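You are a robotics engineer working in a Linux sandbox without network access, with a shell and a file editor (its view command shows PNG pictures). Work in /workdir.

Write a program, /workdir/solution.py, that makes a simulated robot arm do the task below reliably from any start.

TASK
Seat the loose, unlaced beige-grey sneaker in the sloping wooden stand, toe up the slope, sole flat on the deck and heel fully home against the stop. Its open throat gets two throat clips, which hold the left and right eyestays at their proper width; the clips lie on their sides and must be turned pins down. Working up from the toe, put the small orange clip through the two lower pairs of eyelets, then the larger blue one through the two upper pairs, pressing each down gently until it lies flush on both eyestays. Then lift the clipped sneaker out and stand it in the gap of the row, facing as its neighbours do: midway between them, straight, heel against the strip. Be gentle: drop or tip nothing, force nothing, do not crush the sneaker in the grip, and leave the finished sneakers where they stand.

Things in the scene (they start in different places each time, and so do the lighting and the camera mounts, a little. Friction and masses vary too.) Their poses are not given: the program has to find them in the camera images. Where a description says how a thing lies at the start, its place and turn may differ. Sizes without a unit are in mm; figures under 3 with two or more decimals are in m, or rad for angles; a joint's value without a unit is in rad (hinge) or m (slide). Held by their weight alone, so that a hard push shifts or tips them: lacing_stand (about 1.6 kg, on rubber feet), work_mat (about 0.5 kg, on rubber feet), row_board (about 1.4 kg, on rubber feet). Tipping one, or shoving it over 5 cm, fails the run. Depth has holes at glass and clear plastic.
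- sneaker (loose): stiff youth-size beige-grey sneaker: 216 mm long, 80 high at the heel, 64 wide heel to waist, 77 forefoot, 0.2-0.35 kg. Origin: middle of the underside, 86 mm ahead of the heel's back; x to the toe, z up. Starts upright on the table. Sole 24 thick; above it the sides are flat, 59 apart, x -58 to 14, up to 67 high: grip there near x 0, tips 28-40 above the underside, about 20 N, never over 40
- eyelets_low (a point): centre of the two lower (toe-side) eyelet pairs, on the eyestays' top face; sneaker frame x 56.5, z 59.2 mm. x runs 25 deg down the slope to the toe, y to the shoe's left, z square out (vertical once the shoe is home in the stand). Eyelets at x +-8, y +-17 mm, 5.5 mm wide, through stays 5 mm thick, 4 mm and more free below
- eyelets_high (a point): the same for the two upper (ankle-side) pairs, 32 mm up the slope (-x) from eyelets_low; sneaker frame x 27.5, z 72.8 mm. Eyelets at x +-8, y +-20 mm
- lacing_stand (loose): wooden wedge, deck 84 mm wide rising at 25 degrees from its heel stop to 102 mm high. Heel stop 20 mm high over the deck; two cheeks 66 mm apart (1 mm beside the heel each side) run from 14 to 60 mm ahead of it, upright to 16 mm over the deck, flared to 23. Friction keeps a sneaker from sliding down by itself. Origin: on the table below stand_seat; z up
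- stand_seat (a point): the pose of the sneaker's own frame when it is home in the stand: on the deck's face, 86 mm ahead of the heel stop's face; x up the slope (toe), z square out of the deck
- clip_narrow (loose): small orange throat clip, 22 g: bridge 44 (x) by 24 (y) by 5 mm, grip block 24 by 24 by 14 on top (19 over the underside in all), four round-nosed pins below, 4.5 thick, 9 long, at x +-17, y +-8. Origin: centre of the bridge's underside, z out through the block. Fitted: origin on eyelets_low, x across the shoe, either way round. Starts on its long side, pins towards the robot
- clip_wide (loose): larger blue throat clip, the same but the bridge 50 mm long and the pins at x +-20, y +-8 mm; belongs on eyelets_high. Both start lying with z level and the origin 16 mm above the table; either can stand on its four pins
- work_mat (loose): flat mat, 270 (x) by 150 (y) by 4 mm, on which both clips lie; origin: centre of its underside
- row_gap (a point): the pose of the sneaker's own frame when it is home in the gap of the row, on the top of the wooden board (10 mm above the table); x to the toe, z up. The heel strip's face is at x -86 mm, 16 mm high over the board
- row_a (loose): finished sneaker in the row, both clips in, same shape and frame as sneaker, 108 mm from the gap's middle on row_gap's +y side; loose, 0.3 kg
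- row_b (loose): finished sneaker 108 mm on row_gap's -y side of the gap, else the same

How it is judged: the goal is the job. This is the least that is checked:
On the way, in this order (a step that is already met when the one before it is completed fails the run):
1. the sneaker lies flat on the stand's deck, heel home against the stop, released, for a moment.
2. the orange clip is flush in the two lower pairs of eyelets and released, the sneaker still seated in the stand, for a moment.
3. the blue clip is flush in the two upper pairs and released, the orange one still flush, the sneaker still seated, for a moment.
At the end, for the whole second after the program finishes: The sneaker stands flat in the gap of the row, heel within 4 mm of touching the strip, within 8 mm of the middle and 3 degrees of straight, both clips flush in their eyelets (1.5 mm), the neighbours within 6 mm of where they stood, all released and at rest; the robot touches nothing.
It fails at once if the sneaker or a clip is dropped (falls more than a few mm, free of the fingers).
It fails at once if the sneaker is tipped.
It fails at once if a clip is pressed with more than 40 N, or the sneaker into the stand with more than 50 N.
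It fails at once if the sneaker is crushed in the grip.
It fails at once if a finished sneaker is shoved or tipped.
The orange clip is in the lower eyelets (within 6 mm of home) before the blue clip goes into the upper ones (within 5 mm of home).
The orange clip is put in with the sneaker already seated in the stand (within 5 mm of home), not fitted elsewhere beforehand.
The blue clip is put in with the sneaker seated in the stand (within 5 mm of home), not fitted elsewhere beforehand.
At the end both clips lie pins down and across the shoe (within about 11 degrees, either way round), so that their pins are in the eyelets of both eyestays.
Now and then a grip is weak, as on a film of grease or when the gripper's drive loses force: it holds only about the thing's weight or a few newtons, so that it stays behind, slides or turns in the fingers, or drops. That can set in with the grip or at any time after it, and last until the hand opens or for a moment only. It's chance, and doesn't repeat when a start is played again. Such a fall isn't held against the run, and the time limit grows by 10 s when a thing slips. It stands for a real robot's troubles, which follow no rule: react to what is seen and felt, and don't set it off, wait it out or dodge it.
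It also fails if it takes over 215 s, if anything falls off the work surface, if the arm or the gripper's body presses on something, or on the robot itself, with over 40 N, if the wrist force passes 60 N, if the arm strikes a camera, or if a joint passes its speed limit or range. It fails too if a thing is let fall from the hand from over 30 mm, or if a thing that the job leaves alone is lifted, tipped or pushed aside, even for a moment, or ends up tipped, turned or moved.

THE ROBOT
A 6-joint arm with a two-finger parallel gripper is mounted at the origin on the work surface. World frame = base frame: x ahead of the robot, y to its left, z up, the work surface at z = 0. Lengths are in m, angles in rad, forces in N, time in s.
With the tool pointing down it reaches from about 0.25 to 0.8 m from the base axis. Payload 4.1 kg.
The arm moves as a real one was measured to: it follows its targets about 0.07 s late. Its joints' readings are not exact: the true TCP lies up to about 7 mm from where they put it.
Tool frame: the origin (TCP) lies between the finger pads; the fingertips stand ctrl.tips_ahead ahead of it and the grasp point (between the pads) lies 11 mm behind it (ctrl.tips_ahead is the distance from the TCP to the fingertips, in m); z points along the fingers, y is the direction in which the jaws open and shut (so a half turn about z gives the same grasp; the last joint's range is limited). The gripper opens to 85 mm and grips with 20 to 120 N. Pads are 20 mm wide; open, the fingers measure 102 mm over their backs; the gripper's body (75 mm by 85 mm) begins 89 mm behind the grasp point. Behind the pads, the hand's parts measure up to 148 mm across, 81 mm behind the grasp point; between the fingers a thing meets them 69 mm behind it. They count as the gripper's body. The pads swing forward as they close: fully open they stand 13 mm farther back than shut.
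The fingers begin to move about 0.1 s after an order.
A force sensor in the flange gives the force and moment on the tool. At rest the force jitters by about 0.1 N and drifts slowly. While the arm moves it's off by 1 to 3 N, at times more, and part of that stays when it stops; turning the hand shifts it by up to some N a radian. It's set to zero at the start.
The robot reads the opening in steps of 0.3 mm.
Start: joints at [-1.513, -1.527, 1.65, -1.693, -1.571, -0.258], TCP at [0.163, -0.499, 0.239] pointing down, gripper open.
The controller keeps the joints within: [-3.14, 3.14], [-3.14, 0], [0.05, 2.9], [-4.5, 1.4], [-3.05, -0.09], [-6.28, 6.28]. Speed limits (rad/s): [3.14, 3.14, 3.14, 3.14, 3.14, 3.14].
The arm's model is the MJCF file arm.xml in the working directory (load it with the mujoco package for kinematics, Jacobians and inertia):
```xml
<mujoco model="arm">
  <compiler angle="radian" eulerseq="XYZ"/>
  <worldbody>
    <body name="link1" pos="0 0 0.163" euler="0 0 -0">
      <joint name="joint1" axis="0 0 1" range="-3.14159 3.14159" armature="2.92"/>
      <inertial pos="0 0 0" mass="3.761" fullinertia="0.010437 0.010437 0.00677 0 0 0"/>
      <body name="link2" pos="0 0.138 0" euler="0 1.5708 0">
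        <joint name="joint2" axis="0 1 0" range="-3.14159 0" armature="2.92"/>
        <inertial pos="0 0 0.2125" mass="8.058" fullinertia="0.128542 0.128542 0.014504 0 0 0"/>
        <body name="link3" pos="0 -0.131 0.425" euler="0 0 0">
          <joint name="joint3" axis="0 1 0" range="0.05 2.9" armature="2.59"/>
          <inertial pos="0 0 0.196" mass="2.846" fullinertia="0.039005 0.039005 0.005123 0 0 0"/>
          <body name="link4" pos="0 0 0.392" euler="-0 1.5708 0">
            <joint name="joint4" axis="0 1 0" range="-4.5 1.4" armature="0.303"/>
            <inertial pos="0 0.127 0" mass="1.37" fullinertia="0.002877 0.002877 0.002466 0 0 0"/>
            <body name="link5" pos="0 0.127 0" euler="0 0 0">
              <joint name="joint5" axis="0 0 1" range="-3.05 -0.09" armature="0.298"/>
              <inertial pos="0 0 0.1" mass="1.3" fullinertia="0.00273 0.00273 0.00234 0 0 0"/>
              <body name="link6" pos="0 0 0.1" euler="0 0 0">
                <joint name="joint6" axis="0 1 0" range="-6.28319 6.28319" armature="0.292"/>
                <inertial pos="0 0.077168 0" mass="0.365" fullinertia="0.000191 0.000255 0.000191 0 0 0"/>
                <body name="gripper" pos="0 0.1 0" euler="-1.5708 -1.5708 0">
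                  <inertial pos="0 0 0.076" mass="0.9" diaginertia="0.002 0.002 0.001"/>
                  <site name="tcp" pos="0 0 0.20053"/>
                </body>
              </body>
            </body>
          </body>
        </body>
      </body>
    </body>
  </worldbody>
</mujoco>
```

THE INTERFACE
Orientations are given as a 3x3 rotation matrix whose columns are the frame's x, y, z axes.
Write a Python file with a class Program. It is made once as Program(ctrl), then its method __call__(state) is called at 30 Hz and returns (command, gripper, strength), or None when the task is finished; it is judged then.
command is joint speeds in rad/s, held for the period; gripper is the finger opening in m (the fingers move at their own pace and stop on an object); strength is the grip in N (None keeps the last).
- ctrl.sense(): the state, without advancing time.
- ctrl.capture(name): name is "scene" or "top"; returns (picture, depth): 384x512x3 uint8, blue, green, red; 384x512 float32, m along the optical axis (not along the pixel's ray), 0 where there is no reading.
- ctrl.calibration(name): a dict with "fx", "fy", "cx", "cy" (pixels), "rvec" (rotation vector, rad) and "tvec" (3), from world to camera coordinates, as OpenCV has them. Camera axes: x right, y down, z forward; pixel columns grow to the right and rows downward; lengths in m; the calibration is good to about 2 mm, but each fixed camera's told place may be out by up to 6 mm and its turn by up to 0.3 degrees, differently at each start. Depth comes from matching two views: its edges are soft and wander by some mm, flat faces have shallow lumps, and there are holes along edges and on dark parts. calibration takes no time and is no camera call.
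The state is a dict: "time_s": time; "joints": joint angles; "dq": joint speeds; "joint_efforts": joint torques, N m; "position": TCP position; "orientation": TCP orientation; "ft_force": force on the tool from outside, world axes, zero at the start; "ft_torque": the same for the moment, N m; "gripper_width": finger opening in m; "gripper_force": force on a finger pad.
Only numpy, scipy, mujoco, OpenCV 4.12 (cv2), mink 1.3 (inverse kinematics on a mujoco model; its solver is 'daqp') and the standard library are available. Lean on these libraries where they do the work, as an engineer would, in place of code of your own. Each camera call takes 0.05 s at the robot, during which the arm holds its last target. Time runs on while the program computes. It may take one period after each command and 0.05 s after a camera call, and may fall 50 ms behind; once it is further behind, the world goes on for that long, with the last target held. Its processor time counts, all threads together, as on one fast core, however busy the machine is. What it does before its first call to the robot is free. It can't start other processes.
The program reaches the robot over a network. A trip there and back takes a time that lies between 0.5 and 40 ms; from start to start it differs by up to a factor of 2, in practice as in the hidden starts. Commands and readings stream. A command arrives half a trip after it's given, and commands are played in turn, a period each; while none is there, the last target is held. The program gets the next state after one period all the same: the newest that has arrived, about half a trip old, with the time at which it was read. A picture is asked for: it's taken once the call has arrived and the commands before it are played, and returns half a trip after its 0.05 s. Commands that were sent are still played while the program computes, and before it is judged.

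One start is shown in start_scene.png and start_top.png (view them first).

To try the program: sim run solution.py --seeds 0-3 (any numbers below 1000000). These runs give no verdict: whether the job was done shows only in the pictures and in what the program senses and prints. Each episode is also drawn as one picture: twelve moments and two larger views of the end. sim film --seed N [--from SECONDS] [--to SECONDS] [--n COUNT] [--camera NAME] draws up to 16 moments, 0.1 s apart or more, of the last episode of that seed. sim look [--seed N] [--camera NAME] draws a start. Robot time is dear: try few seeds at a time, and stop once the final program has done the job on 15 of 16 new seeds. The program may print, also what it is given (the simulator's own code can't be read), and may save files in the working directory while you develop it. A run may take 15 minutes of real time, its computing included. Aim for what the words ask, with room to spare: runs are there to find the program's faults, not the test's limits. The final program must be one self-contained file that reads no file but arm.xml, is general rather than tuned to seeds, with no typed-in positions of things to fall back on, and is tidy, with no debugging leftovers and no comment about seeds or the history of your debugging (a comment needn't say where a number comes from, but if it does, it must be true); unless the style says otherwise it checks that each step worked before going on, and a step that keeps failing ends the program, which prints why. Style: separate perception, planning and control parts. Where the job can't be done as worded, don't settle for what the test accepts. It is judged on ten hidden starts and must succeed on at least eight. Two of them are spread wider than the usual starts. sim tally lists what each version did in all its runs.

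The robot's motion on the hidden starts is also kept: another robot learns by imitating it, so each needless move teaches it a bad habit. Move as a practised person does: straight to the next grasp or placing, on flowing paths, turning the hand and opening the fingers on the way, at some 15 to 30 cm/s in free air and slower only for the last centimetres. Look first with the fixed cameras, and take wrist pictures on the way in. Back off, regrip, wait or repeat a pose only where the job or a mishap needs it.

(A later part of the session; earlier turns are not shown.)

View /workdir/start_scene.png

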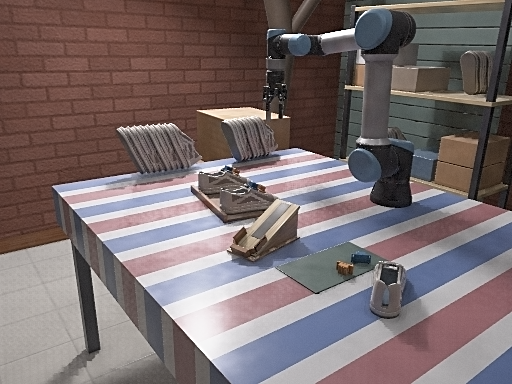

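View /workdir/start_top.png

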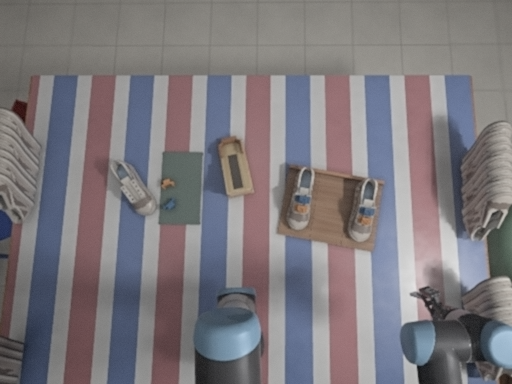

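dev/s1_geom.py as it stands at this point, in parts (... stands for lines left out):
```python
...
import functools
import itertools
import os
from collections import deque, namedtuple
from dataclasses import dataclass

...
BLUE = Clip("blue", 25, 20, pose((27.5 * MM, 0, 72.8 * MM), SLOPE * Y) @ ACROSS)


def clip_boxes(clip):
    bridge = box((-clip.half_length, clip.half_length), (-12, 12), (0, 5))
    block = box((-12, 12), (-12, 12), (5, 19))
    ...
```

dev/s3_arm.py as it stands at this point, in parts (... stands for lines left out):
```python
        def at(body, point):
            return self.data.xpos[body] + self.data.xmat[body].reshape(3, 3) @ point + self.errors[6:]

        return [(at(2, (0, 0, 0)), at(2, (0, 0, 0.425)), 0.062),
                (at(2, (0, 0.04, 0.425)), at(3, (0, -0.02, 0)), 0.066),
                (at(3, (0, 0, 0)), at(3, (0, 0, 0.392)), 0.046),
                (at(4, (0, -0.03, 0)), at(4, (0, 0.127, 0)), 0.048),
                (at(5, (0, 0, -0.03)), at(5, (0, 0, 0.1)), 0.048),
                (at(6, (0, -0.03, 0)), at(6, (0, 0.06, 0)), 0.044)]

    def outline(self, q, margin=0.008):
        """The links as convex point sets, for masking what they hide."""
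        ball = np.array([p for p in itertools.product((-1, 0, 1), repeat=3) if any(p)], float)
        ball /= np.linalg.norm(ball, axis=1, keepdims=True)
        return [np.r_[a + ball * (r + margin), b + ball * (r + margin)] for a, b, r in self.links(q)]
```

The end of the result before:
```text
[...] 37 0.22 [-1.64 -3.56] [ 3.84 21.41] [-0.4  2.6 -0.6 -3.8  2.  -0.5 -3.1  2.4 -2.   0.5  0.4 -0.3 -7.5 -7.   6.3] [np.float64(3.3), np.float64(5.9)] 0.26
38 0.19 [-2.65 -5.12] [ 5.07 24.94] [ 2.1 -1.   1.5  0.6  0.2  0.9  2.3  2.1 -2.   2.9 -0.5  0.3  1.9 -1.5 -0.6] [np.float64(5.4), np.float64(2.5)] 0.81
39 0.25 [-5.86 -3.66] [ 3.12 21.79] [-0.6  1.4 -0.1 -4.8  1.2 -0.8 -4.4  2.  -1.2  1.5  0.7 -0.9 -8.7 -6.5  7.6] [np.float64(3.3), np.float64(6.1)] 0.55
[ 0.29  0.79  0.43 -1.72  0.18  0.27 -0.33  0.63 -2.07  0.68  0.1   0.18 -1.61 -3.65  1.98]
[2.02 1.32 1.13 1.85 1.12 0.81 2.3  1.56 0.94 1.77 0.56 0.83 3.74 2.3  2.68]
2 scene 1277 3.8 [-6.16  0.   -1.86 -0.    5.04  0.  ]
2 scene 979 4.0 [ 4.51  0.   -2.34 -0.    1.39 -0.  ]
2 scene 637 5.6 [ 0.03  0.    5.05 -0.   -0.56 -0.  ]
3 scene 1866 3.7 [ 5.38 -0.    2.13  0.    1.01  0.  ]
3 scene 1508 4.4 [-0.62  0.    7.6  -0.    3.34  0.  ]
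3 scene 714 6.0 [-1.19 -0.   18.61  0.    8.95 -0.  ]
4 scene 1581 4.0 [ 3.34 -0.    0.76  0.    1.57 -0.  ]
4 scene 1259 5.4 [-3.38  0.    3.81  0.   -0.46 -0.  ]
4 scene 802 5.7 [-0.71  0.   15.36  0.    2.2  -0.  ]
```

```bash
cd /workdir/dev; python - <<'E'
s=open('s2b_obj.py').read()
s=s.replace("np.ones((6, 6))","np.ones((7, 7))").replace("PLANAR, IN_JAWS, FREE = [0, 1, 5], [0, 2, 4], [0, 1, 2, 3, 4, 5]","PLANAR, FREE = [0, 1, 5], [0, 1, 2, 3, 4, 5]")
a=s.index("class ClipView");b=s.index("def refine")
s=s[:a]+'''class ClipView:
    """Compares a clip drawn at some pose with one picture.  Only the colour across the ground's
    own counts, so that shadows do not.  `ground` is a picture without the clip; if there is none
    the ground is taken to be plain."""

    def __init__(self, camera, colour, clip, T, hiding=(), ground=None):
        self.camera, self.clip = camera, clip
        self.window = Window(camera, apply(T, np.vstack(clip_boxes(clip))), 5)
        patch = np.float32(self.window.cut(colour))
        hidden = self.window.draw([(p, 1) for p in hiding], [1])[..., 0] > 0.05
        other = cv2.dilate(np.uint8(tint(patch, BLUE if clip is ORANGE else ORANGE) > 3), np.ones((3, 3))) > 0
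        near = cv2.dilate(np.uint8(tint(patch, clip) > 3), np.ones((5, 5))) > 0
        self.used = ~hidden & ~other
        if ground is None:
            around = patch[self.used & ~near]
            ground = np.broadcast_to(np.median(around, axis=0) if len(around) else np.ones(3), patch.shape)
        else:
            ground = self.window.cut(ground)
        ground = ground[self.used] + 1e-3
        ground /= np.linalg.norm(ground, axis=1, keepdims=True)
        self.across = np.eye(3) - ground[:, :, None] * ground[:, None]
        self.values = (self.across @ patch[self.used][..., None]).ravel()

    def errors(self, T):
        faces = self.window.draw(clip_faces(self.camera, self.clip, T), [1, 2, 3])[self.used]
        shares = np.c_[faces.sum(1), faces]
        basis = (shares[:, None, :, None] * self.across[:, :, None]).reshape(-1, 12)
        ridge = np.diag([1e-3] * 3 + [0.5] * 9)
        return basis @ np.linalg.solve(basis.T @ basis + ridge, basis.T @ self.values) - self.values


'''+s[b:]
a=s.index("def on_side");b=s.index("def find_mat")
s=s[:a]+'''def find_blob(strength):
    """Centre pixel of the strongest patch in a map of tints, or None."""
    strength = cv2.GaussianBlur(np.float32(np.maximum(strength, 0)), (0, 0), 1.5)
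    _, peak, _, (u, v) = cv2.minMaxLoc(strength)
    if peak < 4:
        return None
    labels, _ = ndimage.label(strength > 0.35 * peak)
    return np.array(ndimage.center_of_mass(labels == labels[v, u]))[::-1]


def fit_resting_clip(views, support, ways):
    """Pose of a clip that rests in one of some ways on a plane, near the plane frame's origin."""
    def errors(T):
        return np.concatenate([view.errors(T) for view in views])

    fits = []
    for way in ways:
        turns = np.arange(0, 360 if way is ON_SIDE else 180, 15) * DEG
        guesses = [support @ pose(rotvec=turn * Z) for turn in turns]
        first = int(np.argmin([(errors(T @ way) ** 2).sum() for T in guesses]))
        for T in [guesses[first]] + [guesses[first - 12]] * (way is ON_SIDE):
            change, cost = refine(lambda x: errors(T @ planar(*x) @ way), np.array([MM, MM, 0.05]))
            fits.append((cost, T @ planar(*change) @ way))
    note("  clipfit", [round(f[0]) for f in fits])
    return best_of(fits)


'''+s[b:]
s=s.replace("def cost(e):\n        return np.log1p((e / scale) ** 2).sum()","def cost(e):\n        return float(np.log1p((e / scale) ** 2).sum())")
open('s2b_obj.py','w').write(s)
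s=open('s1_geom.py').read()
s=s.replace('''def clip_boxes(clip):''','''HALF_TURN = pose(rotvec=np.pi * Z)

# The ways a clip rests on a plane, with its middle over the plane's origin.
ON_SIDE = pose((-7 * MM, 0, 12 * MM)) @ ACROSS @ pose(rotvec=90 * DEG * X)
ON_PINS = pose(PIN_LENGTH * Z)
ON_BLOCK = pose(19 * MM * Z, np.pi * X)


def clip_boxes(clip):''')
open('s1_geom.py','w').write(s)
s=open('s3_arm.py').read()
a=s.index("        return [(at(2, (0, 0, 0))")
s=s[:a]+'''        return [(at(2, (0, 0, 0)), at(2, (0, 0, 0.425)), 0.062),
                (at(2, (0, 0.02, 0.425)), at(3, (0, -0.01, 0)), 0.066),
                (at(3, (0, 0, 0)), at(3, (0, 0, 0.392)), 0.043),
                (at(4, (0, -0.025, 0)), at(4, (0, 0.127, 0)), 0.044),
                (at(5, (0, 0, -0.025)), at(5, (0, 0, 0.1)), 0.044),
                (at(6, (0, -0.025, 0)), at(6, (0, 0.06, 0)), 0.044)]

    def outline(self, q, margin=0.004):
        """The links as convex point sets, for masking what they hide."""
        ball = np.array([p for p in itertools.product((-1, 0, 1), repeat=3) if any(p)], float)
        ball /= np.linalg.norm(ball, axis=1, keepdims=True)
        return [np.r_[a + ball * (r + margin), b + ball * (r + margin)] for a, b, r in self.links(q)]
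'''
open('s3_arm.py','w').write(s)
s=open('s2_cam.py').read()
s=s.replace("energy < 25","energy < 14")
s=s.replace('''    def moved(self''','''    def covers(self, parts):
        """Mask of the pixels that some convex parts cover."""
        mask = np.zeros((384, 512), np.uint8)
        for points in parts:
            cv2.fillConvexPoly(mask, cv2.convexHull(np.int32(self.project(points).round())), 1)
        return mask > 0

    def hides(self, parts, points):
        """Which of some points lie behind any of the parts, or out of the picture."""
        u, v = (self.project(points).round().astype(int) + 1).clip(0, (513, 385)).T
        return np.pad(self.covers(parts), 1, constant_values=True)[v, u]

    def moved(self''')
s=s.replace('''    def on_plane(self, pixel, z):
        ray = self.T[:3, :3] @ np.r_[(pixel - self.centre) / self.focal, 1]
        return self.eye + ray * (z - self.eye[2]) / ray[2]''','''    def on_plane(self, pixel, z, plane=np.eye(4)):
        """Where a pixel's ray is at height z in a plane's frame, in that frame."""
        T = inverse(plane) @ self.T
        ray = T[:3, :3] @ np.r_[(pixel - self.centre) / self.focal, 1]
        return T[:3, 3] + ray * (z - T[2, 3]) / ray[2]''')
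open('s2_cam.py','w').write(s)
s=open('s2b_obj.py').read()
s=s.replace('''    hidden = window.draw([(p, 1) for p in hiding], [1])[..., 0]
    grey =''','''    grey =''').replace('''    pixels = (camera.project(holes) - window.low).round().astype(int).clip(0, np.array(window.size) - 1)
    holes = holes[hidden[pixels[:, 1], pixels[:, 0]] < 0.5]
''','''    holes = holes[~camera.hides(hiding, holes)]
''')
open('s2b_obj.py','w').write(s)

s=open('s5_plan.py').read()
a=s.index("SNEAKER_BOXES = ");b=s.index("class Obstacles");c=s.index("def box_points")
obst=s[b:c]
s=s[:a].rstrip()+"\n\n"+s[c:]
open('s5_plan.py','w').write(s)
open('s3b_world.py','w').write('''

SNEAKER_BOXES = [box((-86, 20), (-32, 32), (0, 80)), box((20, 75), (-38, 38), (0, 52)),
                 box((75, 130), (-38, 38), (0, 46))]
THROAT_BOX = box((-27, 27), (-16, 50), (-22, 0))
STAND_BOXES = [box((-98, 132), (-46, 46), (-110, 0)), box((-98, -26), (-43, 43), (0, 23))]
BOARD_BOXES = [box((-100, 162), (-174, 174), (-10, 0)), box((-100, -86), (-174, 174), (0, 16))]


class World:
    """Where things are.  A thing in the hand has no pose here."""

    def __init__(self, sneaker, seat, mat, gap):
        self.sneaker, self.seat, self.mat, self.gap = sneaker, seat, mat, gap
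        self.loose = {}         # pose of each clip that lies about
        self.fitted = set()     # the clips that are in the sneaker

    @property
    def row(self):
        return [self.gap @ pose(side * ROW_PITCH * Y) for side in (-1, 1)]

    @property
    def seated(self):
        if self.sneaker is None:
            return False
        offset = inverse(self.seat) @ self.sneaker
        return bool(np.all(abs(offset[:3, 3]) < (0.0025, 0.007, 0.004)) and np.linalg.norm(rotvec_of(offset)) < 0.1)

    def obstacles(self, without=None):
        """Boxes as (pose, corners)."""
        boxes = [(self.seat, b) for b in STAND_BOXES] + [(self.gap, b) for b in BOARD_BOXES]
        sneakers = [(T, (ORANGE, BLUE)) for T in self.row]
        if self.sneaker is not None:
            sneakers.append((self.sneaker, self.fitted))
        clips = [(clip, T) for clip, T in self.loose.items() if clip is not without]
        for T, fitted in sneakers:
            boxes += [(T, b) for b in SNEAKER_BOXES] + [(T @ ORANGE.home, THROAT_BOX)]
            clips += [(clip, T @ clip.home) for clip in fitted]
        return boxes + [(T, b) for clip, T in clips for b in clip_boxes(clip)[:2]]

    def supports(self):
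        """Planes on which a thing may come to rest, as (pose, half sizes), the highest first."""
        planes = [(self.seat @ pose(0.02 * X), (0.11, 0.042)), (self.gap @ pose(0.03 * X), (0.13, 0.174)),
                  (self.mat, (0.135, 0.075)), (np.eye(4), (np.inf, np.inf))]
        if self.sneaker is not None:
            planes.insert(0, (self.sneaker @ ORANGE.home @ pose(0.016 * Y), (0.032, 0.045)))
        return planes


'''+obst.rstrip()+"\n")
E
cat > s4_eyes.py <<'E'


Look = namedtuple("Look", "top scene hiding")


class Eyes:
    """The two fixed cameras.  The levelled top camera defines the world; the scene camera and
    the arm's joint errors are fitted to it from shared edges and from sightings of the hand."""

    # Likely size of the joint errors, the base's shift, the scene camera's shift and its turn.
    SPREAD = np.array([3.0] * 6 + [4, 4, 0.7] + [5, 5, 1] + [1, 1, 4]) * MM
    HAND_MIDDLE = np.array([0, 0, -0.09])

    def __init__(self, ctrl, arm):
        self.ctrl, self.arm = ctrl, arm
        self.top = Camera(ctrl.calibration("top"), blur=0.8)
        self.scene = Camera(ctrl.calibration("scene"), blur=0.5)
        self.scene_levelled = None
        self.first = self.first_state = None
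        self.shared_edges = None
        self.sightings = []
        self.centrings = []
        self.corrections = np.zeros(15)

    def take(self, name, count):
        shots = [self.ctrl.capture(name) for _ in range(count)]
        depths = np.array([depth for _, depth in shots])
        return Picture(np.mean([colour for colour, _ in shots], axis=0, dtype=np.float32),
                       depths.sum(0) / np.maximum((depths > 0).sum(0), 1))

    def look(self, count=1):
        """Pictures from both cameras, and the robot's parts that may hide things in them."""
        top, scene = self.take("top", count), self.take("scene", 1)
        state = self.ctrl.sense()
        return Look(top, scene, self.robot_parts(state["joints"], state["gripper_width"]))

    def robot_parts(self, q, width):
        black, pads = hand_parts(width)
        tool = self.arm.tool(q)
        return self.arm.outline(q) + [apply(tool, part) for part in black + pads]

    # ---- the first look

    def survey(self):
        """Level the cameras and find everything on the table."""
        top, scene, _ = self.first = self.look(3)
        self.first_state = self.ctrl.sense()
        self.top.level(top.depth)
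        self.scene.level(scene.depth)
        self.scene_levelled = copy.copy(self.scene)

        things = raised_things(self.top, top.depth, True)
        if len(things) < 4:
            raise StepFailed("cannot see the stand and three sneakers")
        slopes = [guess_stand(points) for points in things]
        index = np.argmin([misfit for misfit, _ in slopes])
        stand = fit_edges(self.top, top.colour, slopes[index][1], TAPE_EDGES + DECK_EDGES)
        mat = find_mat(self.top, top)
        if stand is None or mat is None:
            raise StepFailed("cannot make out the stand and the mat")
        self.register_scene(scene.colour, stand, mat)

        del things[index]
        fits = [best_of(fit_sneaker(points[::4], T, PLANAR + [2]) for T in sneaker_guesses(points, 0.005))
                for points in things]
        sneaker, gap = self.split_row(top, [T for _, T in sorted(fits, key=lambda fit: fit[0])[:3]])
        sneaker = find_eyelets(self.top, top.colour, sneaker, otherwise=sneaker)
        world = World(sneaker, stand @ STAND_TO_SEAT, mat, gap)
        for clip in (ORANGE, BLUE):
            pixel = find_blob(tint(top.colour, clip) * self.top.covers([apply(mat, OVER_MAT)]))
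            if pixel is None:
                raise StepFailed(f"cannot see the {clip.name} clip")
            support = planar(*self.top.on_plane(pixel, 0.02)[:2], 0, MAT_TOP)
            view = ClipView(self.top, top.colour, clip, support @ ON_SIDE)
            world.loose[clip] = fit_resting_clip([view], support, [ON_SIDE])[1]
        return world

    def split_row(self, picture, sneakers):
        """Tell the loose sneaker from the row's two, and place the gap by their four clips."""
        def misfit(pair):
            a, b = (sneakers[i] for i in pair)
            return np.linalg.norm(abs(apply(inverse(a), b[:3, 3])) - 2 * ROW_PITCH * Y)

        pair = min(itertools.combinations(range(3), 2), key=misfit)
        if misfit(pair) > 0.04:
            raise StepFailed("cannot make out the row")
        a, b = (sneakers[i] for i in pair)
        along = np.cross(a[:3, 3] - b[:3, 3], Z)
        along *= np.sign(along @ (a[:3, 0] + b[:3, 0]))
        gap = planar(*(a[:2, 3] + b[:2, 3]) / 2, np.arctan2(along[1], along[0]), BOARD_TOP)
        loose = sneakers[3 - sum(pair)]
        return (planar(*loose[:2, 3], heading(loose)),
                self.align_by_clips(picture, gap, [pose(side * ROW_PITCH * Y) for side in (-1, 1)]))

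    def align_by_clips(self, picture, T, sneakers):
        """Refine a frame in its own plane by the clips of the sneakers that stand in it."""
        views = [(ClipView(self.top, picture.colour, clip, T @ at @ clip.home), at @ clip.home)
                 for at in sneakers for clip in (ORANGE, BLUE)]
        change, _ = refine(lambda x: np.concatenate([view.errors(T @ planar(*x) @ at) for view, at in views]),
                           np.array([1.5 * MM, 1.5 * MM, 0.015]))
        return T @ planar(*change)

    # ---- calibration

    def register_scene(self, colour, stand, mat):
        """Bring the scene camera into line with the top camera on the mat's and stand's edges."""
        edges = []
        for edge in MAT_EDGES:
            edge = apply(mat, edge)
            faces_camera = (edge.mean(0) - mat[:3, 3]) @ (self.scene.eye - edge.mean(0)) > 0
            edges.append(edge - faces_camera * MAT_TOP * Z)
        edges += [apply(stand, edge) for edge in TAPE_EDGES + DECK_EDGES]
        for reach in (5.0, 2.5, 1.5):
            self.shared_edges = match_edges(self.scene, colour, edges, reach)
            self.calibrate()

    def calibrate(self):
        """Robust least squares over everything seen so far."""
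        anchors, normals, targets = self.shared_edges

        def errors(x):
            views = {self.top: self.top.T, self.scene: self.scene_levelled.moved(x[9:])}
            parts = [x / self.SPREAD, ((self.scene.project(anchors, views[self.scene]) - targets) * normals).sum(1) / 0.6]
            for camera, q, pixel, weight in self.sightings:
                middle = apply(self.arm.tool(q, x[:9]), self.HAND_MIDDLE)
                parts.append(weight @ (camera.project(middle, views[camera]) - pixel))
            for q, from_world in self.centrings:
                parts.append(apply(from_world @ self.arm.tool(q, x[:9]), -0.01 * Z)[1:2] / (0.7 * MM))
            return np.concatenate(parts)

        x = self.corrections
        for tolerance in (np.inf, 2.5, 2.5):
            e = errors(x)
            J = np.array([errors(x + 0.01 * d) - e for d in np.diag(self.SPREAD)]).T / 0.01
            JW = J.T * np.r_[np.ones(15), 1 / (1 + (e[15:] / tolerance) ** 2)]
            x = x - self.SPREAD * np.linalg.solve(JW @ J, JW @ e)
        self.corrections = x
        self.arm.errors = x[:9]
        self.scene.T = self.scene_levelled.moved(x[9:])

    def sight_hand(self, look, ground, state):
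        """Note where the hand shows in a look, against another look in which it was elsewhere."""
        q = state["joints"]
        tool, outline = self.arm.tool(q), self.arm.outline(q)
        for camera, now, before in zip((self.top, self.scene), look, ground):
            seen = find_hand(camera, now.colour, before.colour, tool, state["gripper_width"], outline,
                             reach=4 if len(self.sightings) > 3 else 7)
            if seen is not None:
                self.sightings.append((camera, q, camera.project(apply(tool, self.HAND_MIDDLE)) + seen[0], seen[1]))

    def watch_hand(self):
        """Look at the resting hand and refine the calibration."""
        look = self.look()
        state = self.ctrl.sense()
        before = self.arm.tool(state["joints"])
        if self.first_state is not None:
            self.sight_hand(self.first, look, self.first_state)
            self.first_state = None
        self.sight_hand(look, self.first, state)
        self.calibrate()
        note("  calib", (self.arm.tool(state["joints"]) - before)[:3, 3] / MM, "".join("st"[s[0] is self.top] for s in self.sightings))
        return look

    def centre_on(self, q, sneaker):
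        """Use that, at joints q, the jaws were shut on a sneaker with this pose."""
        self.centrings.append((q, inverse(sneaker)))
        self.calibrate()

    # ---- later looks

    def eyelets(self, look, sneaker):
        return find_eyelets(self.top, look.top.colour, sneaker, look.hiding)

    def clip_shows(self, look, clip, T):
        """Whether the top camera sees a clip's hue at a pose; None if the place is hidden."""
        spots = apply(T, box((-6, 6), (-6, 6), (19,)))
        if self.top.hides(look.hiding, spots).any():
            return None
        u, v = self.top.project(spots).round().astype(int).T
        return bool(tint(look.top.colour[v, u], clip).mean() > 2)

    def find_sneaker(self, look, world, near):
        """Pose of the sneaker after it has left the hand near some point."""
        world.sneaker = None
        known = Obstacles(world.obstacles())

        def unexplained(camera, picture):
            cloud = camera.cloud(picture.depth)
            mask = (picture.depth > 0) & ~camera.covers(look.hiding) & (np.linalg.norm(cloud - near, axis=2) < 0.36)
            mask[mask] = known.to_all(cloud[mask]) > 0.009
            return cloud, mask

        things = raised_things(self.top, look.top.depth, unexplained(self.top, look.top)[1])
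        if not things:
            raise StepFailed("cannot find the sneaker")
        above = max(things, key=len)
        guesses = sneaker_guesses(above, max(0.0, np.median(above[:, 2]) - 0.05))
        guesses.append(world.seat @ pose(apply(inverse(world.seat), above.mean(0)) * (1, 1, 0) - 0.025 * X))
        _, T = best_of(fit_sneaker(above[::3], guess, FREE) for guess in guesses)
        cloud, mask = unexplained(self.scene, look.scene)
        beside = cloud[mask][sneaker_distance(apply(inverse(T), cloud[mask])) < 0.015]
        points = np.vstack([above[::3], beside[::4]])
        misfit, T = fit_sneaker(points, T, FREE)
        note("  sneaker", misfit / MM, T[:3, 3] / MM, rotvec_of(T) / DEG, T[:3, 2])
        if misfit > 0.0055 or T[2, 2] < 0.7:
            raise StepFailed("the sneaker is not upright")
        for plane, half in world.supports():
            local = inverse(plane) @ T
            if np.all(abs(local[:2, 3]) < half) and abs(local[2, 3]) < 0.007 and local[2, 2] > np.cos(7 * DEG):
                _, T = fit_sneaker(points, plane @ planar(*local[:2, 3], heading(local)), PLANAR)
                break
        if all(self.clip_shows(look, clip, T @ clip.home) for clip in (ORANGE, BLUE)):
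            change = inverse(T) @ self.align_by_clips(look.top, T, [np.eye(4)])
            note("  byclips", change[:2, 3] / MM, heading(change) / DEG)
            middle = (ORANGE.home[:3, 3] + BLUE.home[:3, 3]) / 2
            return T @ pose(apply(change, middle), 0.4 * heading(change) * Z) @ pose(-middle)
        return find_eyelets(self.top, look.top.colour, T, look.hiding, otherwise=T)

    def find_clip(self, look, world, clip):
        """Pose of a clip that has come to rest anywhere in view, in any of its ways."""
        mat = apply(world.mat, OVER_MAT)
        before = cv2.dilate(np.maximum(tint(self.first.top.colour, clip), 0), np.ones((3, 3))) * ~self.top.covers([mat])
        free = within_reach(self.top.cloud(np.full((384, 512), self.top.eye[2]))) & ~self.top.covers(look.hiding)
        free = cv2.erode(np.uint8(free), np.ones((5, 5)))
        pixel = find_blob((tint(look.top.colour, clip) - 1.3 * before) * free)
        if pixel is None:
            raise StepFailed(f"cannot find the {clip.name} clip")
        for plane, half in world.supports():
            spot = self.top.on_plane(pixel, 0.017, plane)[:2]
            if np.all(abs(spot) < half):
                break
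        support = plane @ planar(*spot, 0)
        plain = plane is world.mat or support[2, 3] > 0.02
        views = [ClipView(camera, now.colour, clip, support @ ON_PINS, look.hiding, None if plain else first.colour)
                 for camera, now, first in zip((self.top, self.scene), look, self.first)]
        _, T = fit_resting_clip(views, support, [ON_SIDE, ON_PINS, ON_BLOCK])
        change, _ = refine(lambda x: views[0].errors(support @ planar(*x) @ inverse(support) @ T), np.array([MM, MM, 0.05]))
        T = support @ planar(*change) @ inverse(support) @ T
        note("  found", clip.name, T[:3, 3] / MM, T[:3, 2], change / MM)
        return T
E
sed -i 's/^MAT_EDGES = .*/&\nOVER_MAT = box((-145, 145), (-85, 85), (0, 25))/' s1_geom.py
python - <<'E'
s=open('s5_plan.py').read()
a=s.index("def clip_grasp");b=s.index("class Planner")
s=s[:a]+'''def clip_grasp(clip, lean):
    """Tool pose in a clip's frame, the hand leaning from the clip's z towards its y, and the width
    gripped.  The jaws take the block's ends, one corner of the pads just clear of the bridge and the
    other of the ground; from the pins' side they take the bridge's ends."""
    s, c = np.sin(lean), np.cos(lean)
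    T = pose(rotvec=-lean * X) @ ACROSS @ pose(rotvec=np.pi * Y)
    if c > -0.1:
        tip, width = np.array([0, np.sign(s) * min(0, 10 * c - 8.5), 7.3 + 10 * abs(s)]) * MM, BLOCK_WIDTH
    else:
        tip, width = (2.5 * Z + 3 * T[:3, 2]) * MM, 2 * clip.half_length * MM
    T[:3, 3] = tip - T[:3, 2] * tip_reach(width)
    return T, width


Transfer = namedtuple("Transfer", "cost grasp width goal")
JAW_ROOM = 0.016


'''+s[b:]
a=s.index("    def grasp_clip(");b=s.index("    def path(")
s=s[:a]+'''    def transfers(self, q, clip, start, goals, leans):
        """Ways to take a clip from a pose to one of some goal poses in one grip, the best first."""
        obstacles = Obstacles(self.world.obstacles(without=clip))
        options = []
        for lean in leans * DEG:
            grasp, width = clip_grasp(clip, lean)
            pick = start @ grasp
            reachable = [goal for goal in goals if (goal @ grasp)[2, 2] < -np.cos(76 * DEG)]
            if pick[2, 2] > -np.cos(66 * DEG) or not reachable:
                continue
            ways = [(self.joints_for(start @ g, q), g) for g in (grasp, grasp @ HALF_TURN)]
            if any(at is None for at, _ in ways) or self.joints_for(pick @ pose(-0.04 * Z), q) is None:
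                continue
            at_pick, grasp = min(ways, key=lambda way: self.effort(q, way[0]))
            pick_room = self.room(pick, at_pick, width + JAW_ROOM, obstacles)
            if pick_room < 0.005:
                continue
            for goal in reachable:
                place = goal @ grasp
                at_place = self.joints_for(place, at_pick)
                if at_place is None or self.arm.solve(shifted(place, 0.04 * Z), at_place) is None:
                    continue
                if min(self.room(place, at_place, w, obstacles) for w in (width, width + JAW_ROOM)) < 0.003:
                    continue
                tilts = np.arccos(-np.array([pick[2, 2], place[2, 2]]).clip(-1, 1))
                cost = (0.5 * self.effort(q, at_pick, at_place) + 4 * (tilts ** 2).sum()
                        + 100 * max(0, 0.015 - pick_room) + 3 * max(0, 0.7 - min(at_pick[2], at_place[2])))
                options.append(Transfer(cost, grasp, width, goal))
        return sorted(options, key=lambda option: option.cost)

    def fitting(self, q, clip, start):
        """The best way to put a clip straight into its eyelets, or None."""
        home = self.world.sneaker @ clip.home
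        return next(iter(self.transfers(q, clip, start, [home, home @ HALF_TURN], np.arange(-75, 76, 5))), None)

    def mat_spots(self, clip):
        """Places on the mat with room for a clip."""
        obstacles = Obstacles(self.world.obstacles(without=clip))
        spots = apply(self.world.mat, box((-85, 0, 85), (-35, 35), (0,)))
        return [spot for spot in spots if obstacles.to_boxes(spot[None] + 0.02 * Z)[0] > 0.05]

    def staging(self, q, clip, start):
        """A move that lays a clip on the mat so that it can be fitted from there, or None."""
        leans = np.array([0, 45, 75, 90, 135, -45, -75, -90, -135])
        spots = self.mat_spots(clip) + [start[:3, 3]] * bool(start[2, 3] < 0.018)
        for spot in sorted(spots, key=lambda spot: np.linalg.norm(spot - start[:3, 3])):
            rests = [planar(*spot[:2], turn, MAT_TOP) @ ON_SIDE @ flip
                     for turn in np.arange(0, 360, 30) * DEG for flip in (np.eye(4), HALF_TURN)]
            tried = []
            for option in self.transfers(q, clip, start, rests, leans):
                if len(tried) < 6 and not any(option.goal is goal for goal in tried):
                    tried.append(option.goal)
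                    onward = self.fitting(q, clip, option.goal)
                    if onward is not None and abs(onward.grasp[2, 2]) > np.cos(56 * DEG):
                        return option
        return None

    def set_down(self, q, clip, grasp):
        """A pose on the mat at which to put down a clip that is in the hand."""
        obstacles = Obstacles(self.world.obstacles())
        options = []
        for spot, turn in itertools.product(self.mat_spots(clip), np.arange(0, 360, 45) * DEG):
            for way in (ON_PINS, ON_SIDE, ON_SIDE @ HALF_TURN):
                goal = planar(*spot[:2], turn, MAT_TOP) @ way
                at = self.joints_for(goal @ grasp, q) if (goal @ grasp)[2, 2] < -np.cos(56 * DEG) else None
                if at is not None and self.room(goal @ grasp, at, 0.04, obstacles) > 0.015:
                    options.append((self.effort(q, at), goal))
        if not options:
            raise StepFailed("there is no room to put the clip down")
        return best_of(options)[1]

    def viewpoint(self, q, hides):
        """The nearest raised tool pose at whose joints `hides` is false."""
        tool = self.arm.tool(q)
        bearing = np.arctan2(tool[1, 3], tool[0, 3])
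        jaws = np.arctan2(tool[1, 1], tool[0, 1])
        options = []
        for radius, swing in itertools.product((0.45, 0.36, 0.29), (0, 0.3, -0.3, 0.6, -0.6, 1.0, -1.0)):
            place = radius * np.array([np.cos(bearing + swing), np.sin(bearing + swing)])
            goal = planar(*place, jaws - np.pi / 2 + swing, 0.21) @ pose(rotvec=np.pi * Y)
            at = self.joints_for(goal, q)
            if at is not None and abs(bearing + swing) < 1.3:
                options.append((10 * hides(at) + self.effort(q, at), goal))
        return best_of(options)[1]

'''+s[b:]
s=s.replace("SNEAKER_GRIP_X, SNEAKER_GRIP_Z = -3 * MM, 34 * MM","SNEAKER_GRIP_X, SNEAKER_GRIP_Z = -1 * MM, 34 * MM")
s=s.replace("hand_points(width))).min(), self.arm","hand_points(round(width, 3)))).min(), self.arm")
open('s5_plan.py','w').write(s)

s=open('s6_ctl.py').read()
a=s.index("class Robot:");b=s.index("class Program:")
s=s[:a]+'''class Robot:
    """Motions of arm and gripper.  Each is a generator that yields once per control tick."""

    YIELD = 1.1e-3      # m/s of giving way per N
    BUMP = 16.0         # N of sudden force that stops a free move

    def __init__(self, arm):
        self.arm = arm
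        self.state = None
        self.target = None
        self.opening, self.strength = 0.085, 20.0
        self.held_width = None
        self.forces = deque(maxlen=6)
        self.force_zero = np.zeros(3)

    def update(self, state):
        self.state = state
        self.forces.append(state["ft_force"])
        if self.target is None:
            self.target = state["joints"].copy()

    @property
    def tool(self):
        """Where the tool is told to be."""
        return self.arm.tool(self.target)

    @property
    def actual(self):
        """Where the tool is."""
        return self.arm.tool(self.state["joints"])

    @property
    def force(self):
        return self.state["ft_force"] - self.force_zero

    @property
    def lost(self):
        """Whether the jaws have closed past the thing they held."""
        return self.held_width is not None and self.state["gripper_width"] < self.held_width - 0.0035

    @property
    def weak(self):
        return self.held_width is not None and self.state["gripper_force"] < 0.45 * self.strength

    def tare(self):
        self.force_zero = np.mean(list(self.forces)[-3:], axis=0)

    def wait(self, ticks):
        for _ in range(ticks):
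            yield

    def follow(self, path, wary=0):
        """Run through a path.  In its first `wary` ticks a weak grip is reason to stop as well."""
        for index, q in enumerate(path):
            step, self.target = q - self.target, q
            yield
            if np.linalg.norm(self.forces[-1] - self.forces[0]) > self.BUMP:
                self.target = path[max(0, index - 4)] if abs(step).max() < 0.01 else self.target
                raise Mishap("the hand bumped into something")
            if self.lost or (self.weak and index < wary):
                for share in (0.6, 0.3, 0.1):
                    self.target = self.target + share * step
                    yield
                raise Mishap("the grip gave way")

    def nudge(self, velocity):
        """Move the tool for one tick at a world velocity."""
        q = self.arm.solve(shifted(self.tool, velocity * DT), self.target, tolerance=1e-7)
        if q is None:
            raise StepFailed("the arm is at the end of its reach")
        self.target = q
        yield
        if self.lost:
            raise Mishap("the grip gave way")

    def close(self, strength):
        """Shut the jaws until they stop; returns the opening."""
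        self.opening, self.strength = 0.0, strength
        start = self.state["gripper_width"]
        widths = deque(maxlen=3)
        for _ in range(45):
            yield
            widths.append(self.state["gripper_width"])
            if widths[0] < start - 2 * MM and np.ptp(widths) < 0.4 * MM:
                break
        return widths[-1]

    def open(self, width):
        self.held_width = None
        self.opening = width
        for _ in range(30):
            yield
            if self.state["gripper_width"] > width - 0.003:
                break

    def give(self, axes, slack=0.8):
        """Velocity that yields to the force along some axes."""
        axes = np.reshape(axes, (-1, 3))
        push = axes @ self.force
        return np.clip(self.YIELD * (push - np.clip(push, -slack, slack)), -0.008, 0.008) @ axes

    def lean_on(self, direction, force, speed=0.0):
        """Velocity that holds a force along a direction, and goes at `speed` while little is felt."""
        felt = -self.force @ direction
        rate = 0.7 * self.YIELD * (force - felt)
        return max(-0.01, rate + (speed - rate) * np.clip(0.55 * force - felt, 0, 1) * (speed > 0)) * direction

    def press(self, direction, force, speed, travel, extra=lambda: 0, patience=6):
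        """Advance until held up by about `force`; `extra` adds a velocity across the direction.
        Returns False if the travel runs out first."""
        start = self.tool[:3, 3] @ direction
        depths = deque(maxlen=patience)
        for _ in range(450):
            depth = self.tool[:3, 3] @ direction - start
            if depth > travel:
                break
            depths.append(depth)
            if -self.force @ direction < 0.7 * force:
                depths.clear()
            if len(depths) == patience and depths[-1] - depths[0] < 0.03 * MM * patience:
                return True
            yield from self.nudge(self.lean_on(direction, force, speed) + extra())
        return False


class Hold:
    """A thing in the hand: `grasp` is the tool's pose in the thing's frame."""

    def __init__(self, thing, grasp, origin, joints, points):
        self.thing, self.grasp, self.origin, self.joints = thing, grasp.copy(), origin, joints
        self.load = apply(inverse(grasp), points)

    def review(self, arm):
        """Work out again, with the latest calibration, where the jaws closed on the thing."""
        error = (inverse(self.origin) @ arm.tool(self.joints))[:3, 3] - self.grasp[:3, 3]
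        jaws = self.grasp[:3, 1]
        note("  inhand", error / MM)
        self.grasp[:3, 3] += error - jaws * (jaws @ error)


class Job:
    """The steps of the task, their checks, and what is done when one goes wrong."""

    TRIES = 5
    SNEAKER_GRIP, CLIP_GRIP = 22.0, 30.0
    LOWERING = 0.025

    def __init__(self, ctrl, arm, robot):
        self.arm, self.robot = arm, robot
        self.eyes = Eyes(ctrl, arm)
        self.world = self.planner = None
        self.hold = None
        self.depart = 0 * Z
        self.eyelets_seen = False
        self.finished = False

    def run(self):
        world = self.world = self.eyes.survey()
        self.planner = Planner(self.arm, world)
        tries = Counter()
        while not self.finished:
            clip = next((clip for clip in (ORANGE, BLUE) if clip not in world.fitted), None)
            if clip is None:
                name, thing, step = "standing the sneaker in the row", None, self.shelve_sneaker()
            elif not world.seated:
                name, thing, step = "seating the sneaker", None, self.seat_sneaker()
            else:
                name, thing, step = f"fitting the {clip.name} clip", clip, self.fit_clip(clip)
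            tries[name] += 1
            if tries[name] > self.TRIES:
                raise StepFailed(f"{name} keeps failing")
            try:
                yield from step
            except Mishap as mishap:
                print(f"While {name}: {mishap}")
                yield from self.recover(thing)

    # ---- moving and holding

    def go(self, goal, approach, opening=None, end_speed=0.0):
        """Travel to a tool pose, leaving the present place the way the last step asked."""
        robot = self.robot
        width = robot.held_width or opening or robot.opening
        load = None if self.hold is None else self.hold.load
        path = self.planner.path(robot.target, goal, self.depart, approach, width, load, end_speed)
        self.depart = 0 * Z
        change = len(path) // 2 if opening is not None and opening < robot.opening else 0
        yield from robot.follow(path[:change])
        robot.opening = robot.opening if opening is None else opening
        yield from robot.follow(path[change:], wary=14)

    def move(self, goal, speed=0.08, end_speed=0.0):
        yield from self.robot.follow(self.planner.straight(self.robot.target, goal, speed, end_speed))

    def watch(self):
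        yield from self.robot.wait(1)
        return self.eyes.watch_hand()

    def offset_from(self, goal):
        """Where the held thing is in a goal's frame."""
        return (inverse(goal) @ self.robot.actual @ inverse(self.hold.grasp))[:3, 3]

    def grip(self, thing, origin, grasp, width):
        """Close on a clip, or on the sneaker if `thing` is None, and check the opening."""
        robot = self.robot
        found = yield from robot.close(self.SNEAKER_GRIP if thing is None else self.CLIP_GRIP)
        note("width", found / MM, robot.state["gripper_force"])
        if not width - 0.005 < found < width + 0.004:
            raise Mishap(f"the jaws stopped at {found / MM:.0f} mm")
        robot.held_width = found
        points = SNEAKER_POINTS if thing is None else np.vstack(clip_boxes(thing))
        self.hold = Hold(thing, grasp, origin, robot.state["joints"], points)

    def release(self):
        """Open the jaws, and choose the way out."""
        robot = self.robot
        is_sneaker = robot.held_width > 0.053
        yield from robot.open(0.08 if is_sneaker else robot.held_width + JAW_ROOM)
        back = -robot.tool[:3, 2]
        self.depart = 0.045 * back if is_sneaker else 0.012 * Z + 0.008 * back
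        self.hold = None

    # ---- the sneaker

    def pick_sneaker(self, destination):
        world, robot = self.world, self.robot
        lying = world.sneaker
        grasp = self.planner.grasp_sneaker(robot.target, destination)
        near = np.linalg.norm(robot.tool[:3, 3] - lying[:3, 3]) < 0.14
        yield from self.go(lying @ grasp, (0.02 if near else 0.05) * lying[:3, 2], opening=0.085)
        yield from self.grip(None, lying, grasp, SNEAKER_WIDTH)
        self.depart = lying[:3, :3] @ (0.002, 0, 0.035)
        world.sneaker = None

    def heel_home(self, home, clear):
        """Lower the sneaker onto its place and draw it back against the stop.  `clear` is how far
        ahead its heel is free of stop and cheeks."""
        robot = self.robot
        ahead, across, up = home[:3, :3].T

        def sideways():
            return robot.give(across)

        robot.tare()
        note("down", self.offset_from(home) / MM)
        if (yield from robot.press(-up, 8.0, self.LOWERING, self.offset_from(home)[2] - 0.008, sideways, patience=15)):
            # Held up early: either it has caught on a rim or it has slid down in the fingers.
            note("early", self.offset_from(home) / MM, robot.force)
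            yield from self.move(shifted(robot.actual, 0.004 * up + (clear - self.offset_from(home)[0]) * ahead), 0.04)
        if not (yield from robot.press(-up, 6.0, 0.012, self.offset_from(home)[2] + 0.009, sideways, patience=2)):
            raise Mishap("the sneaker slides in the fingers")
        note("deck", self.offset_from(home) / MM, robot.force)
        if not (yield from robot.press(-ahead, 6.5, 0.016, self.offset_from(home)[0] + 0.014,
                                       lambda: sideways() + robot.lean_on(-up, 1.5), patience=2)):
            raise Mishap("the heel found no stop")
        note("stop", self.offset_from(home) / MM, robot.force)
        for _ in range(6):
            yield from robot.nudge(robot.give(across, 0.3) + robot.lean_on(-up, 4.5) + robot.lean_on(-ahead, 2.5))
        offset = self.offset_from(home)
        note("release", offset / MM, robot.force)
        if offset[0] > 0.008 or abs(offset[2]) > 0.008:
            raise Mishap("the sneaker came to rest where it was not expected")

    def seat_sneaker(self):
        world, robot = self.world, self.robot
        seat = world.seat
        yield from self.pick_sneaker(seat)
        hold = self.hold
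        yield from self.go(seat @ pose((0.008, 0, 0.033)) @ hold.grasp, 0.004 * seat[:3, 2])
        look = yield from self.watch()
        hold.review(self.arm)
        q = robot.state["joints"]
        seen = self.eyes.eyelets(look, self.arm.tool(q) @ inverse(hold.grasp))
        if seen is not None:
            note("held", (inverse(seen) @ self.arm.tool(q) @ inverse(hold.grasp))[:3, 3] / MM, rotvec_of(inverse(seen) @ self.arm.tool(q) @ inverse(hold.grasp)) / DEG)
            self.eyes.centre_on(q, seen)
            hold.grasp = inverse(seen) @ self.arm.tool(q)
        yield from self.move(seat @ pose((0.008, 0, 0.026)) @ hold.grasp, end_speed=self.LOWERING)
        yield from self.heel_home(seat, clear=0.05)
        q, felt = robot.state["joints"], seat @ pose(self.offset_from(seat)[1] * Y)
        yield from self.release()
        world.sneaker = seat
        self.eyelets_seen = False
        self.check_seated(self.eyes.look())
        self.eyes.centre_on(q, world.sneaker)

    def check_seated(self, look):
        """Take the seated sneaker's pose from its eyelets if they show, and see that it is home."""
        seen = None if self.eyelets_seen or self.world.fitted else self.eyes.eyelets(look, self.world.sneaker)
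        if seen is not None:
            note("seated", (inverse(self.world.seat) @ seen)[:3, 3] / MM, rotvec_of(inverse(self.world.seat) @ seen) / DEG, find_eyelets.dbg)
            self.world.sneaker = seen
            self.eyelets_seen = len(find_eyelets.dbg) > 5
            if not self.world.seated:
                raise Mishap("the sneaker is not home in the stand")

    def shelve_sneaker(self):
        world, robot = self.world, self.robot
        yield from self.pick_sneaker(world.gap)
        yield from self.go(world.gap @ pose((0.009, 0, 0.026)) @ self.hold.grasp, 0.008 * Z, end_speed=self.LOWERING)
        yield from self.heel_home(world.gap, clear=0.022)
        note("yaw", rotvec_of(inverse(world.gap) @ robot.actual @ inverse(self.hold.grasp)) / DEG)
        if abs(self.offset_from(world.gap)[1]) > 0.004:
            raise Mishap("the sneaker is off the middle of the gap")
        yield from self.release()
        world.sneaker = world.gap
        yield from self.move(shifted(robot.tool, 0.075 * Z), 0.18)
        self.finished = True

    # ---- the clips

    def pick_clip(self, clip, transfer):
        world = self.world
        lying = world.loose[clip]
        pick = lying @ transfer.grasp
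        note("plan", round(np.arccos(-transfer.grasp[2, 2]) / DEG), pick[:3, 2], (transfer.goal @ transfer.grasp)[:3, 2])
        yield from self.go(pick @ pose(-0.024 * Z), -0.005 * pick[:3, 2], opening=transfer.width + JAW_ROOM)
        look = yield from self.watch()
        self.check_seated(look)
        for other in world.fitted:
            shows = self.eyes.clip_shows(look, other, world.sneaker @ other.home)
            note("shows", shows)
            if shows is False:
                raise Mishap(f"the {other.name} clip is not in its eyelets")
        yield from self.move(pick)
        yield from self.grip(clip, lying, transfer.grasp, transfer.width)
        del world.loose[clip]
        self.depart = 0.012 * Z

    def put_down(self, goal):
        """Carry the held clip to a resting pose and let go of it there."""
        robot, hold = self.robot, self.hold
        yield from self.go(shifted(goal @ hold.grasp, 0.009 * Z), 0.008 * Z, end_speed=0.015)
        robot.tare()
        yield from robot.press(-Z, 3.0, 0.015, 0.014, patience=2)
        self.world.loose[hold.thing] = goal
        yield from self.release()

    def fit_clip(self, clip):
        robot, world = self.robot, self.world
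        transfer = self.planner.fitting(robot.target, clip, world.loose[clip])
        if transfer is None:
            transfer = self.planner.staging(robot.target, clip, world.loose[clip])
            if transfer is None:
                raise StepFailed(f"the {clip.name} clip lies where it cannot be gripped")
            yield from self.pick_clip(clip, transfer)
            self.hold.review(self.arm)
            yield from self.put_down(transfer.goal)
            return
        yield from self.pick_clip(clip, transfer)
        self.hold.review(self.arm)
        home = world.sneaker @ clip.home
        goal = home if home[:3, 0] @ transfer.goal[:3, 0] > 0 else home @ HALF_TURN
        yield from self.go(shifted(goal @ self.hold.grasp, 0.015 * Z), 0.008 * Z, end_speed=0.014)
        yield from self.insert(goal)
        yield from self.release()
        world.fitted.add(clip)

    def insert(self, goal):
        """Feel the pins into their eyelets and press the clip flush."""
        robot = self.robot
        sideways, up = goal[:3, :2].T, goal[:3, 2]
        yield from robot.nudge(-0.014 * up)
        robot.tare()
        centre, angle = None, 0.0
        for _ in range(20):
            travel = self.offset_from(goal)[2] + 0.005
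            if not (yield from robot.press(-up, 5.0, 0.014, travel, lambda: robot.give(sideways, 0.6), patience=8)):
                raise Mishap("the clip met nothing firm")
            offset = self.offset_from(goal)
            note("stall", offset / MM, robot.force)
            if offset[2] < PIN_LENGTH / 2:
                return
            centre = offset[:2] if centre is None else centre
            angle = yield from self.search(goal, centre, angle)
        raise Mishap("the clip will not go down")

    def search(self, goal, centre, angle):
        """Slide the pins over the eyestays on a widening spiral until they sink; returns how far round."""
        robot = self.robot
        sideways, up = goal[:3, :2].T, goal[:3, 2]
        level = self.offset_from(goal)[2]
        for _ in range(450):
            offset = self.offset_from(goal)
            if offset[2] < level - 0.7 * MM:
                note("sank", offset / MM, angle)
                return angle
            level = max(level, offset[2])
            radius = (1.2 + 2.0 * angle / (2 * np.pi)) * MM
            if radius > 6 * MM:
                break
            way = centre + radius * np.array([0.7 * np.sin(angle), np.cos(angle)]) - offset[:2]
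            sliding = np.clip(robot.force @ up - 1.0, 0, 1)
            if np.linalg.norm(way) < 1.4 * MM:
                angle += sliding * 0.008 * DT / radius
            yield from robot.nudge(robot.lean_on(-up, 3.0) + robot.give(sideways, 2.5)
                                   + sliding * np.clip(6 * way, -0.008, 0.008) @ sideways)
        raise Mishap("the pins found no eyelets")

    # ---- putting things right

    def recover(self, thing):
        """Empty the hand gently, stand clear and find out how things lie now."""
        robot, world, eyes = self.robot, self.world, self.eyes
        note("recover")
        try:
            yield from self.empty_hand()
        except Mishap as mishap:
            print(f"While putting it down: {mishap}")
        spot = robot.actual[:3, 3] * (1, 1, 0.5)
        self.hold = None
        yield from robot.open(min(0.085, max(robot.state["gripper_width"] + JAW_ROOM, 0.04)))
        self.depart = -0.045 * robot.tool[:3, 2] if thing is None else 0.015 * Z - 0.01 * robot.tool[:3, 2]

        wanted = spot + ring(0.16 if thing is None else 0.12, 0, 12)
        wanted = np.vstack([wanted, (wanted + spot) / 2, [spot] * 4])
        yield from self.go(self.planner.viewpoint(
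            robot.target, lambda q: eyes.top.hides(eyes.robot_parts(q, 0.085), wanted).sum()), 0 * Z)
        yield from robot.wait(3)
        look = eyes.look(2)

        if thing is None or not world.seated:
            world.sneaker = eyes.find_sneaker(look, world, spot)
            self.eyelets_seen = False
        for clip in (ORANGE, BLUE):
            at = world.sneaker @ clip.home if clip in world.fitted else world.loose.get(clip)
            if at is not None and clip is not thing:
                if eyes.clip_shows(look, clip, at) is None or (clip in world.fitted and eyes.clip_shows(look, clip, at)):
                    continue
            world.fitted.discard(clip)
            world.loose[clip] = eyes.find_clip(look, world, clip)

    def empty_hand(self):
        """If something is still between the jaws, set it down."""
        robot, hold = self.robot, self.hold
        yield from robot.wait(2)
        if hold is None or robot.lost:
            return
        offset = self.offset_from(hold.origin)
        if hold.thing is not None and np.linalg.norm(offset) > 0.04:
            self.depart = 0.02 * Z
            yield from self.put_down(self.planner.set_down(robot.target, hold.thing, hold.grasp))
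        elif robot.force[2] < 2.5 or np.linalg.norm(offset) < 0.06:
            down = -hold.origin[:3, 2] if hold.thing is None and np.linalg.norm(offset) < 0.06 else -Z
            robot.tare()
            yield from robot.press(down, 4.0, self.LOWERING, robot.tool[2, 3] - 0.01 if down[2] == -1 and np.linalg.norm(offset) > 0.06 else np.linalg.norm(offset), patience=2)


'''+s[b:]
open('s6_ctl.py','w').write(s)
E
sed -i 's/from collections import deque/from collections import Counter, deque/' s1_geom.py; sed -i 's/s3_arm.py s4/s3_arm.py s3b_world.py s4/' mk.sh; sh mk.sh
python - <<'E'
s=open('off.py').read()
a=s.index("if __name__");b=s.index("class Rep")
s=s[:a].replace("    def capture","    def sense(s):return s.d['state']\n    def capture")+s[b:]+'''
if __name__=='__main__':
  lib.note=lambda *a:N.append(a[1:])
  for k in range(40):
    N=[];f=Fake(k);arm=Arm();e=Eyes(f,arm);t=time.time();w=e.survey();t1=time.time()-t;P=Planner(arm,w);q=f.d['state']['joints']
    g=P.grasp_sneaker(q,w.seat);p=P.path(q,w.sneaker@g,0*Z,.05*Z,.085);q=p[-1];w.sneaker=None
    p2=P.path(q,w.seat@pose((.008,0,.033))@g,.035*Z,.005*w.seat[:3,2],.059,apply(inverse(g),SNEAKER_POINTS));q=p2[-1];w.sneaker=w.seat;o=[]
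    for c in(ORANGE,BLUE):
        t=time.time();pl=P.fitting(q,c,w.loose[c])
        if pl is None:
            st=P.staging(q,c,w.loose[c]);o.append(('stage',round(np.arccos(-st.grasp[2,2])/DEG),rel6(w.loose[c],st.goal).round().tolist()));pl=P.fitting(q,c,st.goal)
        t2=time.time()-t
        o.append((round(np.arccos(-pl.grasp[2,2])/DEG),'heel' if (pl.goal@pl.grasp)[0,2]<0 else 'toe'));del w.loose[c];w.fitted.add(c)
    print(k,'%.2f %.2f'%(t1,t2),round(len(p)/30,1),round(len(p2)/30,1),o,N)
'''
open('off.py','w').write(s)
E
python off.py
```

```text
0 0.19 0.05 4.4 2.5 [(40, 'heel'), (35, 'heel')] [([131, 293],), ([64, 150],)]
1 0.24 0.05 4.6 2.9 [(55, 'heel'), (45, 'heel')] [([137, 312],), ([92, 212],)]
2 0.19 0.05 4.5 2.3 [(55, 'heel'), (45, 'toe')] [([138, 337],), ([68, 181],)]
3 0.20 0.04 4.8 3.0 [(50, 'heel'), (45, 'heel')] [([278, 472],), ([76, 169],)]
4 0.20 0.04 4.4 2.5 [(60, 'heel'), (50, 'heel')] [([849, 959],), ([72, 186],)]
5 0.20 0.04 4.6 2.4 [(55, 'heel'), (50, 'heel')] [([246, 412],), ([74, 166],)]
6 0.21 0.04 4.5 2.2 [(50, 'heel'), (50, 'heel')] [([148, 325],), ([54, 167],)]
7 0.20 0.04 4.5 2.7 [(40, 'heel'), (45, 'toe')] [([262, 418],), ([60, 145],)]
8 0.19 0.04 4.7 2.7 [(40, 'heel'), (35, 'heel')] [([155, 336],), ([66, 188],)]
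9 0.18 0.25 4.4 2.6 [(45, 'heel'), ('stage', 90, [-5.0, 0.0, -5.0, -0.0, 44.0, 0.0]), (45, 'heel')] [([148, 332],), ([208, 319],)]
10 0.24 0.03 4.4 2.8 [(50, 'heel'), (50, 'heel')] [([161, 346],), ([283, 381],)]
11 0.21 0.03 4.6 2.5 [(50, 'heel'), (50, 'heel')] [([115, 287],), ([71, 160],)]
12 0.16 0.04 4.5 2.7 [(50, 'toe'), (45, 'toe')] [([157, 357],), ([189, 298],)]
13 0.22 0.05 4.4 2.5 [(50, 'heel'), (35, 'heel')] [([270, 425],), ([222, 312],)]
14 0.20 0.03 4.6 2.8 [(55, 'heel'), (50, 'heel')] [([176, 372],), ([131, 241],)]
15 0.17 0.04 4.7 2.5 [(55, 'heel'), (40, 'heel')] [([149, 329],), ([82, 138],)]
16 0.17 0.04 4.5 2.8 [(40, 'heel'), (45, 'toe')] [([242, 468],), ([292, 366],)]
17 0.20 0.04 4.5 2.5 [(35, 'heel'), (45, 'toe')] [([123, 314],), ([234, 328],)]
18 0.20 0.05 4.3 2.4 [(60, 'toe'), (35, 'heel')] [([416, 542],), ([117, 205],)]
19 0.17 0.05 4.7 2.8 [(45, 'heel'), (45, 'toe')] [([134, 303],), ([65, 152],)]
20 0.21 0.04 4.4 2.7 [(55, 'heel'), (45, 'toe')] [([117, 275],), ([300, 384],)]
21 0.22 0.04 4.5 2.6 [(40, 'heel'), (40, 'heel')] [([136, 330],), ([68, 160],)]
22 0.22 0.05 4.5 2.7 [(45, 'heel'), (45, 'toe')] [([288, 467],), ([238, 318],)]
23 0.22 0.05 4.7 2.5 [(55, 'heel'), (45, 'heel')] [([100, 253],), ([64, 150],)]
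24 0.23 0.04 4.4 2.4 [(45, 'heel'), (45, 'toe')] [([161, 339],), ([75, 179],)]
25 0.19 0.04 4.3 2.9 [(50, 'heel'), (55, 'heel')] [([125, 318],), ([71, 157],)]
26 0.23 0.23 4.4 2.3 [(45, 'heel'), ('stage', 90, [-3.0, 0.0, -6.0, 0.0, 30.0, 0.0]), (45, 'toe')] [([135, 321],), ([56, 125],)]
27 0.24 0.04 4.7 2.9 [(45, 'heel'), (40, 'heel')] [([98, 266],), ([58, 128],)]
28 0.26 0.05 4.4 2.8 [(40, 'heel'), (40, 'heel')] [([360, 573],), ([75, 156],)]
29 0.21 0.05 4.5 2.8 [(40, 'heel'), (40, 'heel')] [([124, 305],), ([76, 161],)]
30 0.23 0.05 4.6 3.2 [(45, 'heel'), (40, 'heel')] [([105, 273],), ([283, 356],)]
31 0.19 0.05 4.5 3.0 [(60, 'heel'), (55, 'heel')] [([257, 413],), ([97, 224],)]
32 0.23 0.05 4.4 2.6 [(45, 'heel'), (40, 'heel')] [([156, 363],), ([305, 430],)]
33 0.23 0.27 4.4 2.3 [(45, 'heel'), ('stage', 90, [-5.0, 0.0, -5.0, 0.0, 43.0, 0.0]), (45, 'toe')] [([150, 338],), ([286, 390],)]
34 0.22 0.04 4.4 2.5 [(45, 'heel'), (35, 'heel')] [([85, 215],), ([38, 87],)]
35 0.25 0.05 4.6 2.7 [(45, 'heel'), (45, 'heel')] [([139, 340],), ([47, 122],)]
36 0.19 0.05 4.4 2.5 [(50, 'heel'), (45, 'heel')] [([178, 346],), ([200, 299],)]
37 0.25 0.32 4.4 2.1 [(60, 'toe'), ('stage', 90, [7.0, 0.0, -2.0, -0.0, -71.0, -0.0]), (45, 'toe')] [([499, 666],), ([52, 147],)]
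38 0.20 0.05 4.4 2.6 [(45, 'heel'), (45, 'heel')] [([136, 291],), ([38, 116],)]
39 0.24 0.04 4.4 2.6 [(55, 'heel'), (50, 'heel')] [([181, 348],), ([72, 187],)]
```

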